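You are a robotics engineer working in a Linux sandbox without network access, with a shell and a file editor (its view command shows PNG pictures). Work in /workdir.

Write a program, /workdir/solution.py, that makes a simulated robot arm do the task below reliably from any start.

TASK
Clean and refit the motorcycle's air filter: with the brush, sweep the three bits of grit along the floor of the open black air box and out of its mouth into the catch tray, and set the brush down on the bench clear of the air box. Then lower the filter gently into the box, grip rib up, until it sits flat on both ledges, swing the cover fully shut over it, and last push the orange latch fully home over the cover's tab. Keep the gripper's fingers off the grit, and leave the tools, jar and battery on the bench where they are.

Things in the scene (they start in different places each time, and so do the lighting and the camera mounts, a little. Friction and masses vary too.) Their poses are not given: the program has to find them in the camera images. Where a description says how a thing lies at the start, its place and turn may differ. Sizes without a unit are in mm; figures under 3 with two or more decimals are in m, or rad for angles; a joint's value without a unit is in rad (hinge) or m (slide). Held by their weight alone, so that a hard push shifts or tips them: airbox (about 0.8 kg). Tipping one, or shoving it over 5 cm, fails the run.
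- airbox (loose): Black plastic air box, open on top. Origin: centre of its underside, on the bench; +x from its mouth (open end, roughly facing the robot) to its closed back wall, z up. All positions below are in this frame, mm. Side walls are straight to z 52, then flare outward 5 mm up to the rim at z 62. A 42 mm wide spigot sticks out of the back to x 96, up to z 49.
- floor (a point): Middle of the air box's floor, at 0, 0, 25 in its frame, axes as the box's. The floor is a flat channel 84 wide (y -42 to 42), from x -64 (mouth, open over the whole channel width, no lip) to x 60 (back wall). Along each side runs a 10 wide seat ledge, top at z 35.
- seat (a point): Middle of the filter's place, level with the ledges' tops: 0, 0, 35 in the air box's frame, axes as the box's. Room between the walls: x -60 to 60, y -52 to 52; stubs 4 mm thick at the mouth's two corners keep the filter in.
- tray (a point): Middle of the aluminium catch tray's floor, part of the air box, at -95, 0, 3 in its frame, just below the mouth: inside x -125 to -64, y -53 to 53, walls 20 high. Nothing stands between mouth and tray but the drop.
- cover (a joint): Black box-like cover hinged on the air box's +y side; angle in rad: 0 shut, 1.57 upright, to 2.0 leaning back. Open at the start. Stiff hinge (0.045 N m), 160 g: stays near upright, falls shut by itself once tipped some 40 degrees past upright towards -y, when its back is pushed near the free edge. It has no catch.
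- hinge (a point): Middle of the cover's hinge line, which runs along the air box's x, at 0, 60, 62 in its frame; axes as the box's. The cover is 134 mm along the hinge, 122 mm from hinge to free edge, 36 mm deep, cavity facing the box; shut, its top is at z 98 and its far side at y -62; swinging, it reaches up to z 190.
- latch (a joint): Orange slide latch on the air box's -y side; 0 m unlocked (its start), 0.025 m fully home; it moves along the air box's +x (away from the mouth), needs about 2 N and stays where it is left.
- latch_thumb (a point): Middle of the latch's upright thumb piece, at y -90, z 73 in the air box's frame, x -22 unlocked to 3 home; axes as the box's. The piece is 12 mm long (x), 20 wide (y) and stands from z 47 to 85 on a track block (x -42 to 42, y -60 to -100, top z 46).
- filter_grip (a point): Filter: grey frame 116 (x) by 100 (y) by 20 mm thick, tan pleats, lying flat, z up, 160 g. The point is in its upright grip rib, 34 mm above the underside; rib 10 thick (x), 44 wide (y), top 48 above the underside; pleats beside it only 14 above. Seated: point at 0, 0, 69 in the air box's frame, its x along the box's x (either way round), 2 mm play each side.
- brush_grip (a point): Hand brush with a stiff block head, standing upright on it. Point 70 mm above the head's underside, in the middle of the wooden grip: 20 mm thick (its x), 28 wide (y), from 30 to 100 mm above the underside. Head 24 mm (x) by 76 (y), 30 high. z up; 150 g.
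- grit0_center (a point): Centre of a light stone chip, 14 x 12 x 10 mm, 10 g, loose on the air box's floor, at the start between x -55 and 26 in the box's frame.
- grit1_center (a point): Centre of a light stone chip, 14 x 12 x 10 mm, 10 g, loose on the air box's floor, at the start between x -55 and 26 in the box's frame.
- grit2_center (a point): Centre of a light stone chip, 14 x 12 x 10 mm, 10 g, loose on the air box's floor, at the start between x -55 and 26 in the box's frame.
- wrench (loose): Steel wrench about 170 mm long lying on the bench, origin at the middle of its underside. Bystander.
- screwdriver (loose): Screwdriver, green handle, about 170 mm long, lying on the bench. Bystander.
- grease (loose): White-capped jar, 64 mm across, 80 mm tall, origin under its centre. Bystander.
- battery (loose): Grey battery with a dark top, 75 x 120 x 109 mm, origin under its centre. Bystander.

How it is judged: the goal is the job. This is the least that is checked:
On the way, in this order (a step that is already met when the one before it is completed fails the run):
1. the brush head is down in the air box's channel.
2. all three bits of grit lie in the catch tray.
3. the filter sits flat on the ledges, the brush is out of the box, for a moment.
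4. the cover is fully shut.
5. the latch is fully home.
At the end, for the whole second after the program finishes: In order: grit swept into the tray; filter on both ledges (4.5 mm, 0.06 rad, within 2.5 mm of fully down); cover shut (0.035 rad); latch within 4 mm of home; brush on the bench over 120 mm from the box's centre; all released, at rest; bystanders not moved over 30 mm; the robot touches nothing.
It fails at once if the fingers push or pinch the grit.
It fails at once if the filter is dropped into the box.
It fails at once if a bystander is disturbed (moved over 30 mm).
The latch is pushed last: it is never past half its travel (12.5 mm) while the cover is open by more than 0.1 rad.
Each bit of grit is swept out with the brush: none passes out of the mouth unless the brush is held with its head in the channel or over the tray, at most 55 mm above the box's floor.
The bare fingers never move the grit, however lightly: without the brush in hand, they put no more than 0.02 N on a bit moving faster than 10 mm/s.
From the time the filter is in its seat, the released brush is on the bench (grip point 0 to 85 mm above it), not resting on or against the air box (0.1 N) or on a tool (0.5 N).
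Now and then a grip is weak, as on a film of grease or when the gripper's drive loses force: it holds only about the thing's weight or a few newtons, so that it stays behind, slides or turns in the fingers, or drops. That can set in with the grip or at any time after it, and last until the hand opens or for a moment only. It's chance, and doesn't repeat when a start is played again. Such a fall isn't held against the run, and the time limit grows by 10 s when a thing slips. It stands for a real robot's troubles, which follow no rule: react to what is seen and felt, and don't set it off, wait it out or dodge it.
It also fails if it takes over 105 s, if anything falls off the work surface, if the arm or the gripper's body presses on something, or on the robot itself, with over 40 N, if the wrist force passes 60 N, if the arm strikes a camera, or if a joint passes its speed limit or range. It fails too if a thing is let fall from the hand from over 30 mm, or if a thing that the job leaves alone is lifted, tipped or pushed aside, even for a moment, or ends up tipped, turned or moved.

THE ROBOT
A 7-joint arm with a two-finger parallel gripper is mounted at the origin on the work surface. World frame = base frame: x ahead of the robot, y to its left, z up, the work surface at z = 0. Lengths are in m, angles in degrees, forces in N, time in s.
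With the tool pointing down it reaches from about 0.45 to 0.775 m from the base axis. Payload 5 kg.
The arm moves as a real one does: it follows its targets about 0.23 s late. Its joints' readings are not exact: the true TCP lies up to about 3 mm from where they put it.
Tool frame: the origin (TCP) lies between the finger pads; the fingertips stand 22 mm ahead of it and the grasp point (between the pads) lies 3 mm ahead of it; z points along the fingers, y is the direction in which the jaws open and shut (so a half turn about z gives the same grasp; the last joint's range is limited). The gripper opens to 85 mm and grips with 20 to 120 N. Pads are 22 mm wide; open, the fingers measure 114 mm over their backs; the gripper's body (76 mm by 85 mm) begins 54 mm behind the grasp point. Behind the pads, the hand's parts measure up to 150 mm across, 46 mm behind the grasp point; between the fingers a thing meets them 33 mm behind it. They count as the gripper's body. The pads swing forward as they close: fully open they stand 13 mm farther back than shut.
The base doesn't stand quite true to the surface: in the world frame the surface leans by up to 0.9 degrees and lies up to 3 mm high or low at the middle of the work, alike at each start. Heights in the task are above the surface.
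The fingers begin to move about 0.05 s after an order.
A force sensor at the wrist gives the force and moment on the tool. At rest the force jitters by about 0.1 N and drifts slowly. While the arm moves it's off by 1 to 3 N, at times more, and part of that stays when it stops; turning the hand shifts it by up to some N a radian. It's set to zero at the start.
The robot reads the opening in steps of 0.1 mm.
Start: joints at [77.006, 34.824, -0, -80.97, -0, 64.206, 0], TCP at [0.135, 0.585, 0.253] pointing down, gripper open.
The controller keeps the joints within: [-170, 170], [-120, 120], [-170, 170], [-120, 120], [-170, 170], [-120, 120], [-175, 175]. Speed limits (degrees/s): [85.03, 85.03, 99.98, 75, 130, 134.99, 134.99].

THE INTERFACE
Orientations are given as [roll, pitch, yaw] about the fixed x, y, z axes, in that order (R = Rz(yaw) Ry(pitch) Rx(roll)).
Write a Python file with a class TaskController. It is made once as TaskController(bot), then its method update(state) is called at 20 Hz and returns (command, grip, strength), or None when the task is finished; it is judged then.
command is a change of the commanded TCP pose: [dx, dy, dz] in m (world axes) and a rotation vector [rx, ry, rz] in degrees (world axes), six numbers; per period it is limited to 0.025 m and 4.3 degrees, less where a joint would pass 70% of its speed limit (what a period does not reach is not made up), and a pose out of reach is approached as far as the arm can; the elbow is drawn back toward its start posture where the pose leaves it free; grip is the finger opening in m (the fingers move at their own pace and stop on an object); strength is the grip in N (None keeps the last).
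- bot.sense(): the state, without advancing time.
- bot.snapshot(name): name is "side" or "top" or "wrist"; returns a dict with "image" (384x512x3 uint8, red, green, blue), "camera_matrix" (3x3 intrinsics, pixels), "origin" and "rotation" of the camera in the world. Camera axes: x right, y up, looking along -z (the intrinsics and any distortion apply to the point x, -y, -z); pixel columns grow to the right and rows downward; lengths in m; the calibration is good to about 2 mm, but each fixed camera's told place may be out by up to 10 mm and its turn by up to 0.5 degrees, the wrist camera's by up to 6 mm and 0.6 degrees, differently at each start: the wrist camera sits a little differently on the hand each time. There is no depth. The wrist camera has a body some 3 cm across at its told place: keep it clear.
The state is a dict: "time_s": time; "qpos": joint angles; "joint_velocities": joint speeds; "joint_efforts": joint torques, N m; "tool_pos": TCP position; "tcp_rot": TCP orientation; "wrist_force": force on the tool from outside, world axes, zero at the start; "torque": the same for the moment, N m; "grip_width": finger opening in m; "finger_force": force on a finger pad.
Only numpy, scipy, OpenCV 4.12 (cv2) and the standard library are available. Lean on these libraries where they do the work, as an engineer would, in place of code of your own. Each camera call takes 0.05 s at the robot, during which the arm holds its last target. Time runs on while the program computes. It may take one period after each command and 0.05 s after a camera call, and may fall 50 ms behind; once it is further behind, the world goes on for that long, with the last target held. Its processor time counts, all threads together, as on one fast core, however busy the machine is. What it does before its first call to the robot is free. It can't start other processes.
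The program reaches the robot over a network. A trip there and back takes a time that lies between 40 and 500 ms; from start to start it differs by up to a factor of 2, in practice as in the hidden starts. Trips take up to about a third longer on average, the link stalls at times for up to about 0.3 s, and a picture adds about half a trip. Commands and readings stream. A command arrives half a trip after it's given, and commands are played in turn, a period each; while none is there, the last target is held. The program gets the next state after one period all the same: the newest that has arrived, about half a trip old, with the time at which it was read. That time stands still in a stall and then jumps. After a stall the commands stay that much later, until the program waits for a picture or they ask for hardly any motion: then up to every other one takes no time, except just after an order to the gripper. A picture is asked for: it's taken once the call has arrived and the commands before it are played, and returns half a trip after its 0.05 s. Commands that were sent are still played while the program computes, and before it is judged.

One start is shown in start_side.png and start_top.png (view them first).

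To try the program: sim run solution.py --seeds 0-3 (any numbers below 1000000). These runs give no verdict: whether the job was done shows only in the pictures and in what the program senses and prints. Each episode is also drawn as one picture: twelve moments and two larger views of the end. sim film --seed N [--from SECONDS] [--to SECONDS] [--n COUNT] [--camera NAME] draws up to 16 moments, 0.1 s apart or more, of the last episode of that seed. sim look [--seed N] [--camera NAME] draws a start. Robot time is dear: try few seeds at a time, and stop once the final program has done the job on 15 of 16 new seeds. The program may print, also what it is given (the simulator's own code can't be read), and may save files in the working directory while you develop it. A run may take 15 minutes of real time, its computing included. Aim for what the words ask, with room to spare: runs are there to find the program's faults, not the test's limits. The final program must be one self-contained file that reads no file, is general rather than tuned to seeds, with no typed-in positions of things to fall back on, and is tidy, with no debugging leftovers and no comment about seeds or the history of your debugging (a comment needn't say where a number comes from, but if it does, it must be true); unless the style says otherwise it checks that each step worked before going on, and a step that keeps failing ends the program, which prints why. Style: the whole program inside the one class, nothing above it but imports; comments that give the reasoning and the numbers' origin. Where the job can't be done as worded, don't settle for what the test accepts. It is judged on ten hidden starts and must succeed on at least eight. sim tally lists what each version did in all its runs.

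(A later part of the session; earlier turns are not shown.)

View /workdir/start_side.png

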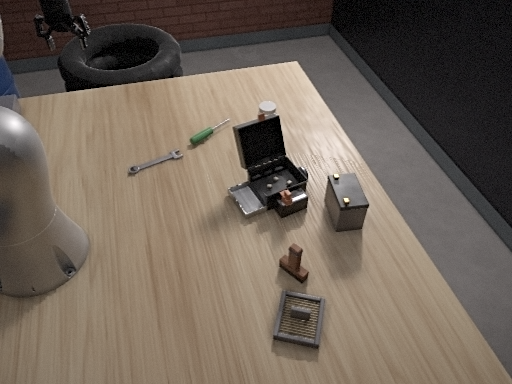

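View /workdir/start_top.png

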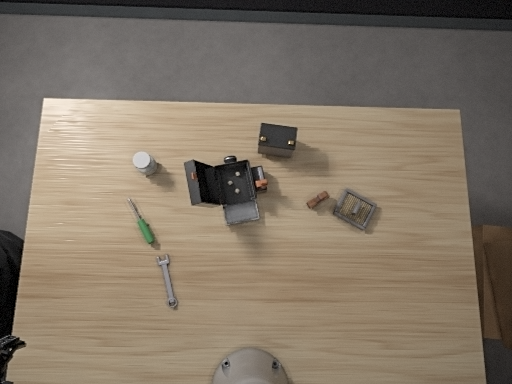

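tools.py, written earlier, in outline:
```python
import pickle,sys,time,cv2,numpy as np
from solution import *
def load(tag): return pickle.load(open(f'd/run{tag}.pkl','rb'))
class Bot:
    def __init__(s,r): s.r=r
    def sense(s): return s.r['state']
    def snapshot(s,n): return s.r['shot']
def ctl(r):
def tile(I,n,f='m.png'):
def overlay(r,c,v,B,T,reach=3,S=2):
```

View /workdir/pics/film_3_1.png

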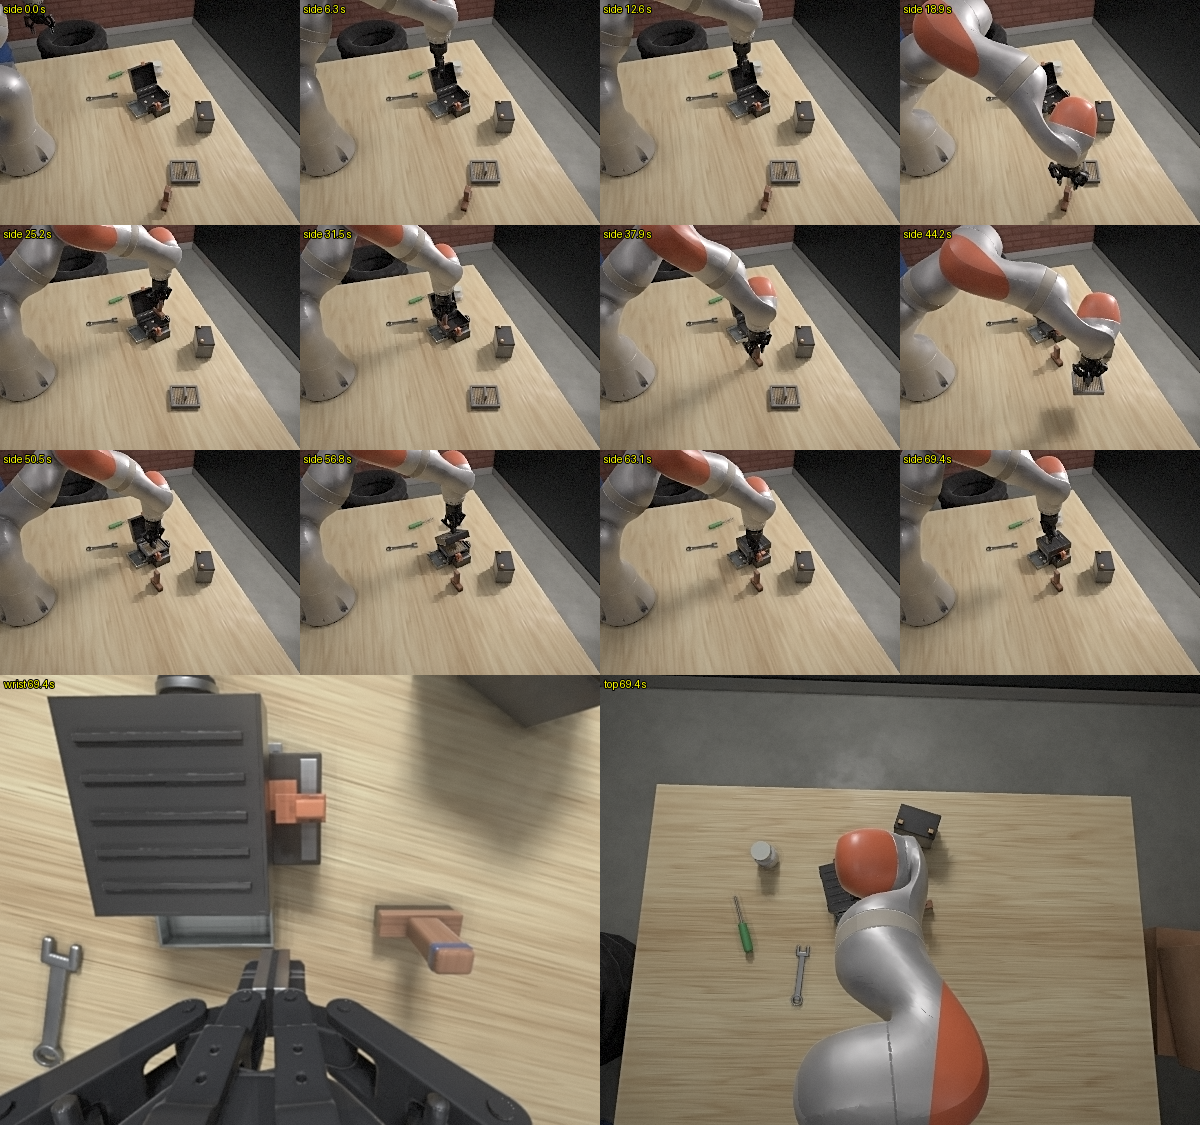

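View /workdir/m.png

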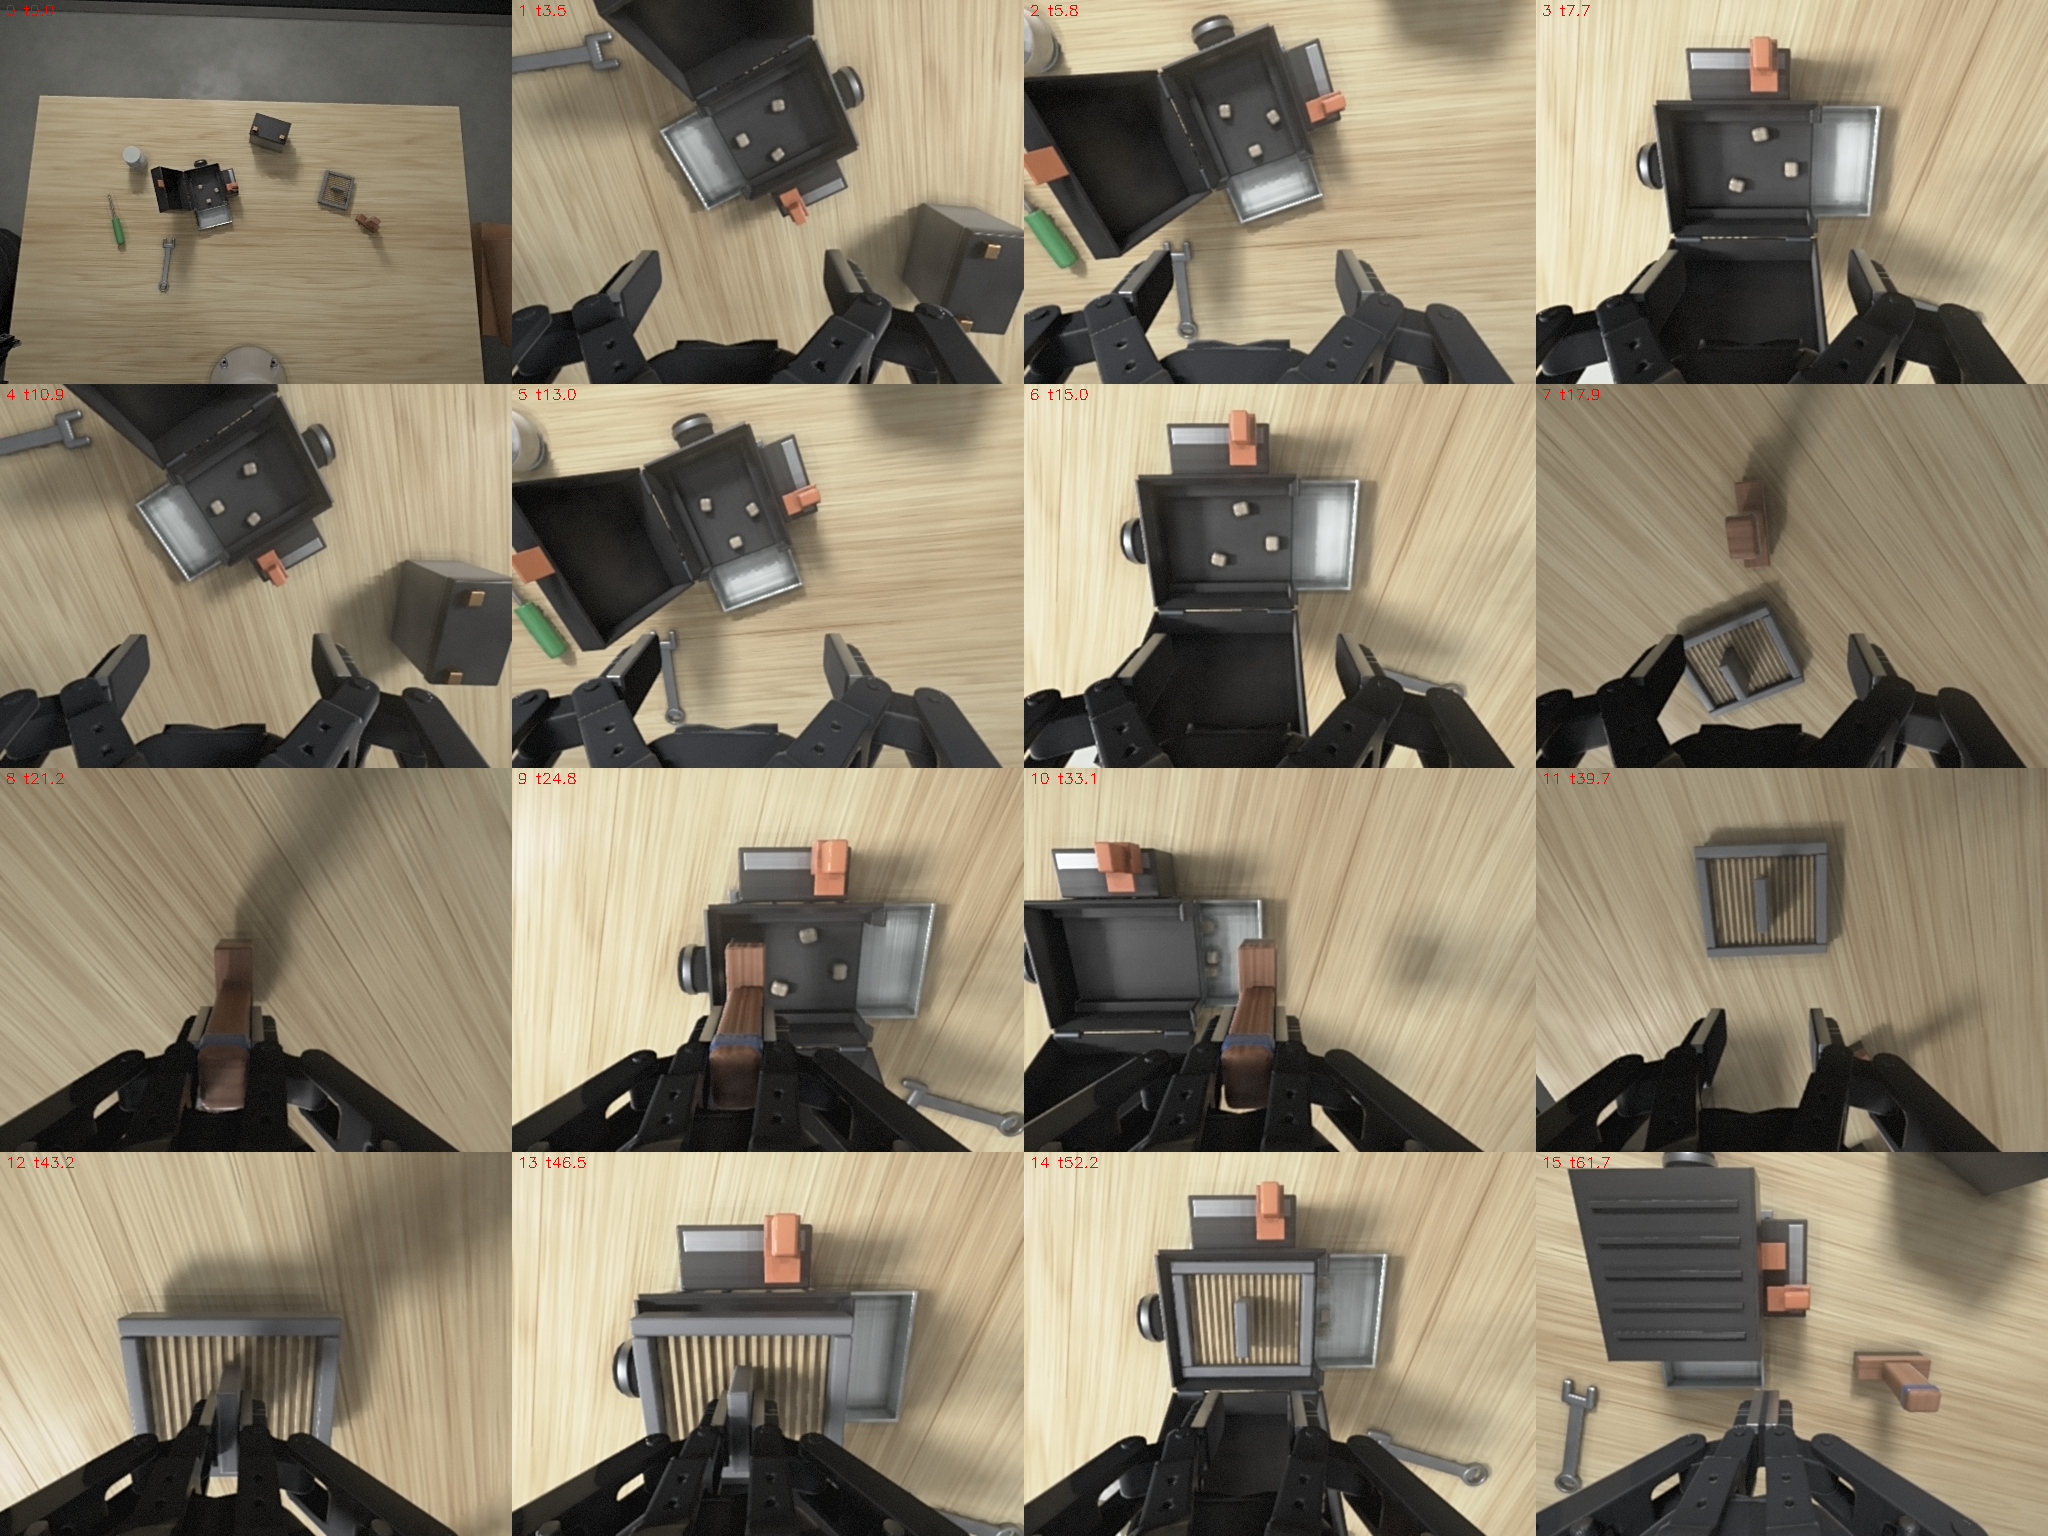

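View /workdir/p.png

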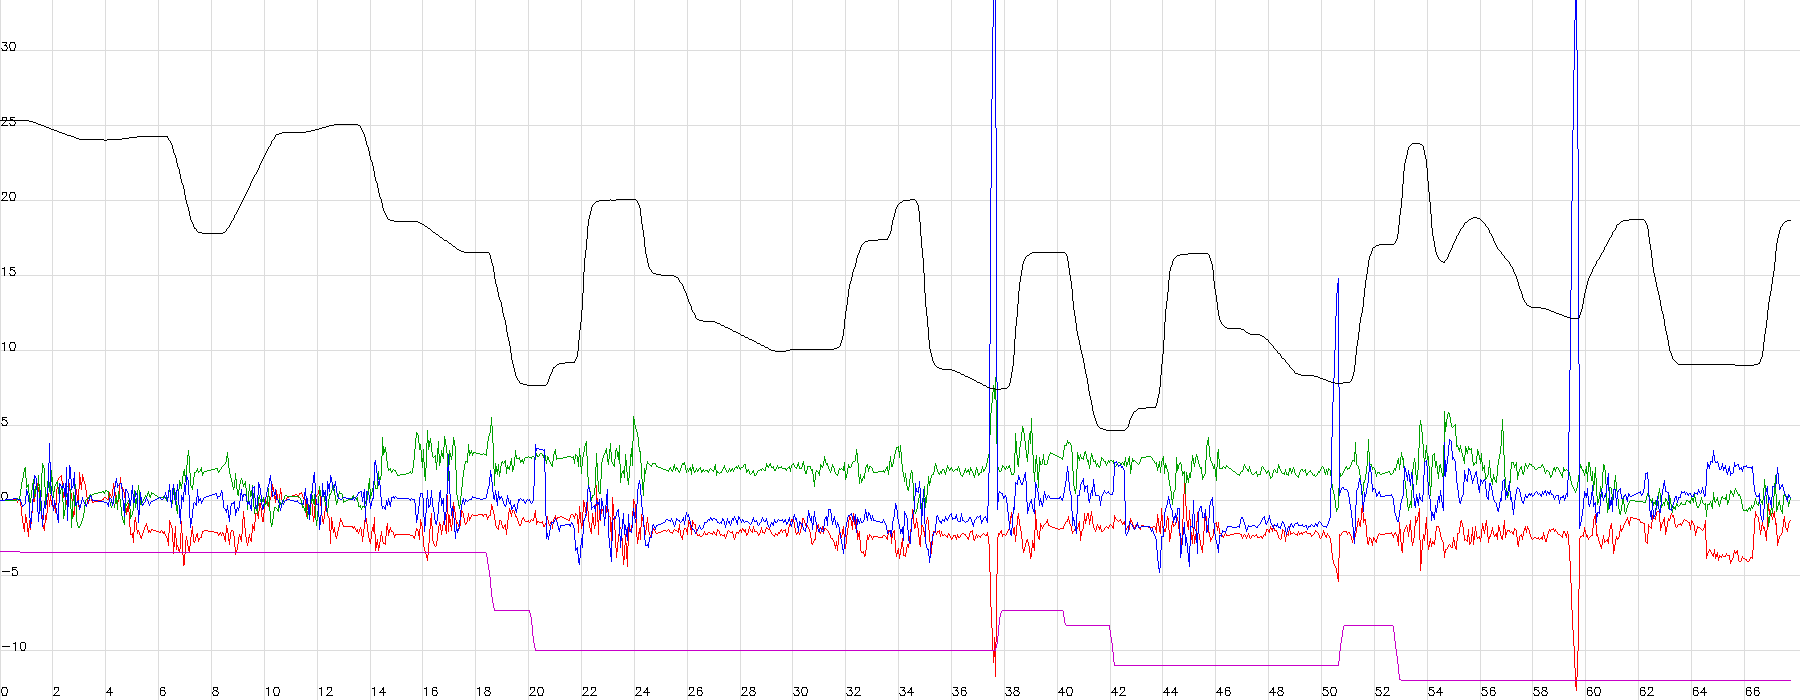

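```bash
cd /workdir; cat > t2.py <<'E'
from tools import *
S,log=load('9967'); I=[]
for i in (1,2,3):
    r=S[i]; c,v=ctl(r)
    s,T=c.match(v,c.OPEN_BOX,c.turned(c.box,(-6,-3,0,3,6)),25); T2,q=c.fit([v],c.OPEN_BOX,T); print(c.describe(c.box),s,c.describe(T),c.describe(T2),q)
    s,T=c.match(v,c.OPEN_BOX[:-1],c.turned(c.box,(-6,-3,0,3,6)),25); T2,q=c.fit([v],c.OPEN_BOX,T); print('   ',s,c.describe(T),c.describe(T2),q)
for i in (8,9,12,13):
    r=S[i]; c,v=ctl(r); I.append(overlay(r,c,v,c.held.blocks,v.tcp@c.in_hand,5,3)[400:1100,270:1150])
tile(I,2); plot(log,52,61)
for st,T,o in log:
    if 59.1<st['time_s']<59.9 or 37.1<st['time_s']<37.8 or 50.2<st['time_s']<50.8: print(st['time_s'],st['tool_pos'][2]*1000,T[2,3],st['wrist_force'])
E
python3 t2.py; sim film --seed 1 --from 54 --to 58 --n 16 --camera side
```

View /workdir/m.png

```text
(612.0, 160.6, 0.0), yaw 18.0 0.8041494488716125 (613.8, 146.9, 0.0), yaw 15.0 (616.6, 146.0, 2.7), yaw 15.0 0.9370629370629371
    0.5614141225814819 (613.8, 146.6, 0.0), yaw 15.0 (616.6, 146.1, 2.7), yaw 15.0 0.9444444444444444
(616.6, 146.0, 2.7), yaw 15.0 0.6089130640029907 (616.6, 146.0, 2.7), yaw 18.0 (622.5, 142.9, 3.0), yaw 15.0 0.4177215189873418
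    0.628002405166626 (617.3, 153.6, 2.7), yaw 15.0 (619.4, 154.6, 3.3), yaw 14.9 0.9
(622.5, 142.9, 3.0), yaw 15.0 0.6323381066322327 (625.9, 143.8, 3.0), yaw 18.0 (630.8, 138.7, 1.9), yaw 15.1 0.3755274261603376
    0.8102512955665588 (625.6, 157.2, 3.0), yaw 15.0 (626.7, 153.7, 0.9), yaw 14.8 0.8454935622317596
37.125 77.40554268923078 73.72096695237931 [-2.39  1.84 -1.57]
37.1833 76.89468573262513 73.28194256213541 [-2.33  2.25 -1.46]
37.225 76.52691431010467 72.84291817189151 [-2.26  1.91 -1.22]
37.275 76.08734095033124 72.40389378164761 [-2.34  2.12 -1.13]
37.3333 75.57587720751926 71.96486939140371 [-2.4   2.28 -1.27]
37.375 75.2118437022781 71.52584500115981 [-2.18  2.65 -1.5 ]
37.4333 74.70303043555397 74.70303043555397 [-3.15  3.19  2.89]
37.4833 74.45762917253938 74.70303043555397 [-6.44  5.42 17.83]
37.5333 74.30869000805892 74.70303043555397 [-9.23  6.75 29.72]
37.575 74.19315282589649 74.70303043555397 [-10.85   7.64  38.82]
37.6333 74.00081895127222 74.70303043555397 [-9.14  6.74 40.84]
37.6833 73.97941824117028 74.70303043555397 [-11.74   8.17  45.55]
37.7333 73.56752279052895 74.70303043555397 [-2.69  2.29 -0.61]
37.7833 73.59485427705928 74.70303043555397 [-2.23  2.07  0.35]
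50.2333 79.50399073356526 76.7155159665889 [-2.24  1.7  -1.71]
50.275 79.21934144671852 76.37076211820109 [-2.38  2.1  -1.48]
50.3333 78.81757395487126 76.02600826981327 [-2.58  1.98 -1.12]
50.3833 78.52046961525319 78.52025483584373 [-3.12  1.31  2.65]
50.425 78.3214982170487 78.52025483584373 [-3.91  0.84  5.7 ]
50.475 78.0960942984777 78.52025483584373 [-4.38  0.28  8.95]
50.5333 77.82064686710017 78.52025483584373 [-4.42 -0.29 11.  ]
50.5833 77.55305511826361 78.52025483584373 [-4.65 -0.8  13.49]
50.6333 77.46982670477226 78.52025483584373 [-5.42 -0.52 14.77]
50.6833 77.4426770035627 78.52025483584373 [-2.31  2.07  0.28]
50.7333 77.5968779022954 78.52025483584373 [-2.38  1.59  0.58]
50.7833 77.84790976335594 78.52025483584373 [-2.15  1.72  0.86]
59.1083 123.15623043372571 120.29559210341185 [-2.47  1.47  0.2 ]
59.1583 122.8129196723907 119.95280827701484 [-2.12  2.14  0.28]
59.2 122.52848294166766 119.61002445061781 [-2.11  1.94 -0.03]
59.2583 122.1291645477028 119.2672406242208 [-2.48  2.05  0.41]
59.3083 121.7876428658848 118.92445679782378 [-2.12  1.94  0.22]
59.3583 121.44651124087656 118.58167297142676 [-2.41  1.99  2.4 ]
59.4083 121.25155481062438 121.25151932245419 [-4.58  1.53 10.78]
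59.4583 121.12170198957199 124.84507940714741 [-6.42  1.09 17.15]
59.5 121.01842472202466 132.03219957653386 [-8.15  0.99 22.73]
59.5583 120.8727562046694 139.21931974592033 [-10.25   0.67  30.66]
59.6083 120.75132082132623 146.40643991530678 [-12.18   0.51  37.27]
59.6583 120.76215186476354 150.0 [-12.72   0.61  36.69]
59.7083 121.08867822881001 150.39972964060817 [-9.26  1.39 20.07]
59.7583 121.95274956935977 151.1991889218245 [-2.63  1.9  -1.9 ]
59.8083 124.40983781552423 152.398377843649 [-2.43  2.38 -1.65]
59.8583 128.43175949247987 153.99729640608166 [-2.38  1.96 -0.88]
picture: /workdir/pics/part_0_1.png
```

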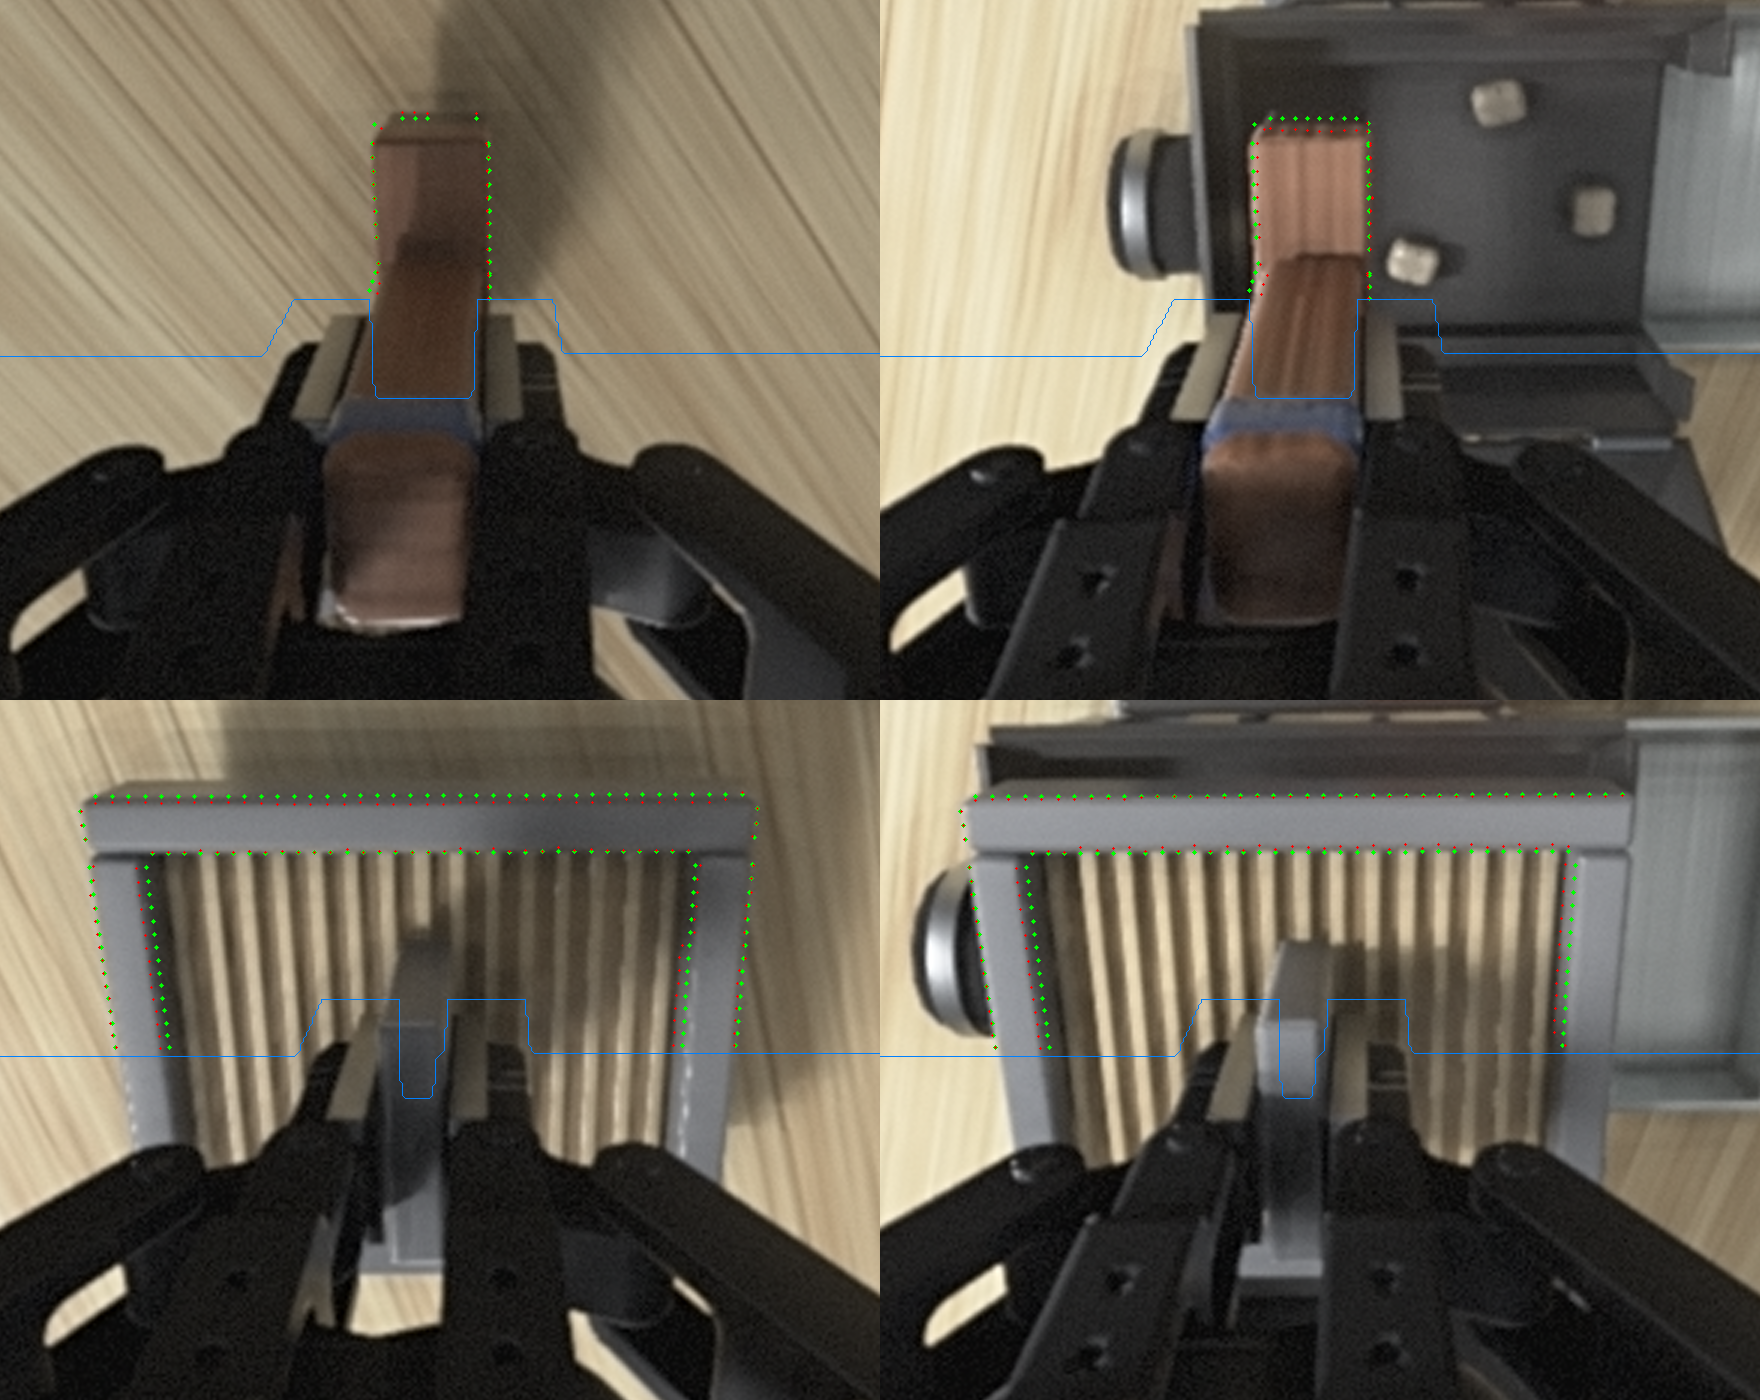

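View /workdir/pics/part_0_1.png

View /workdir/p.png

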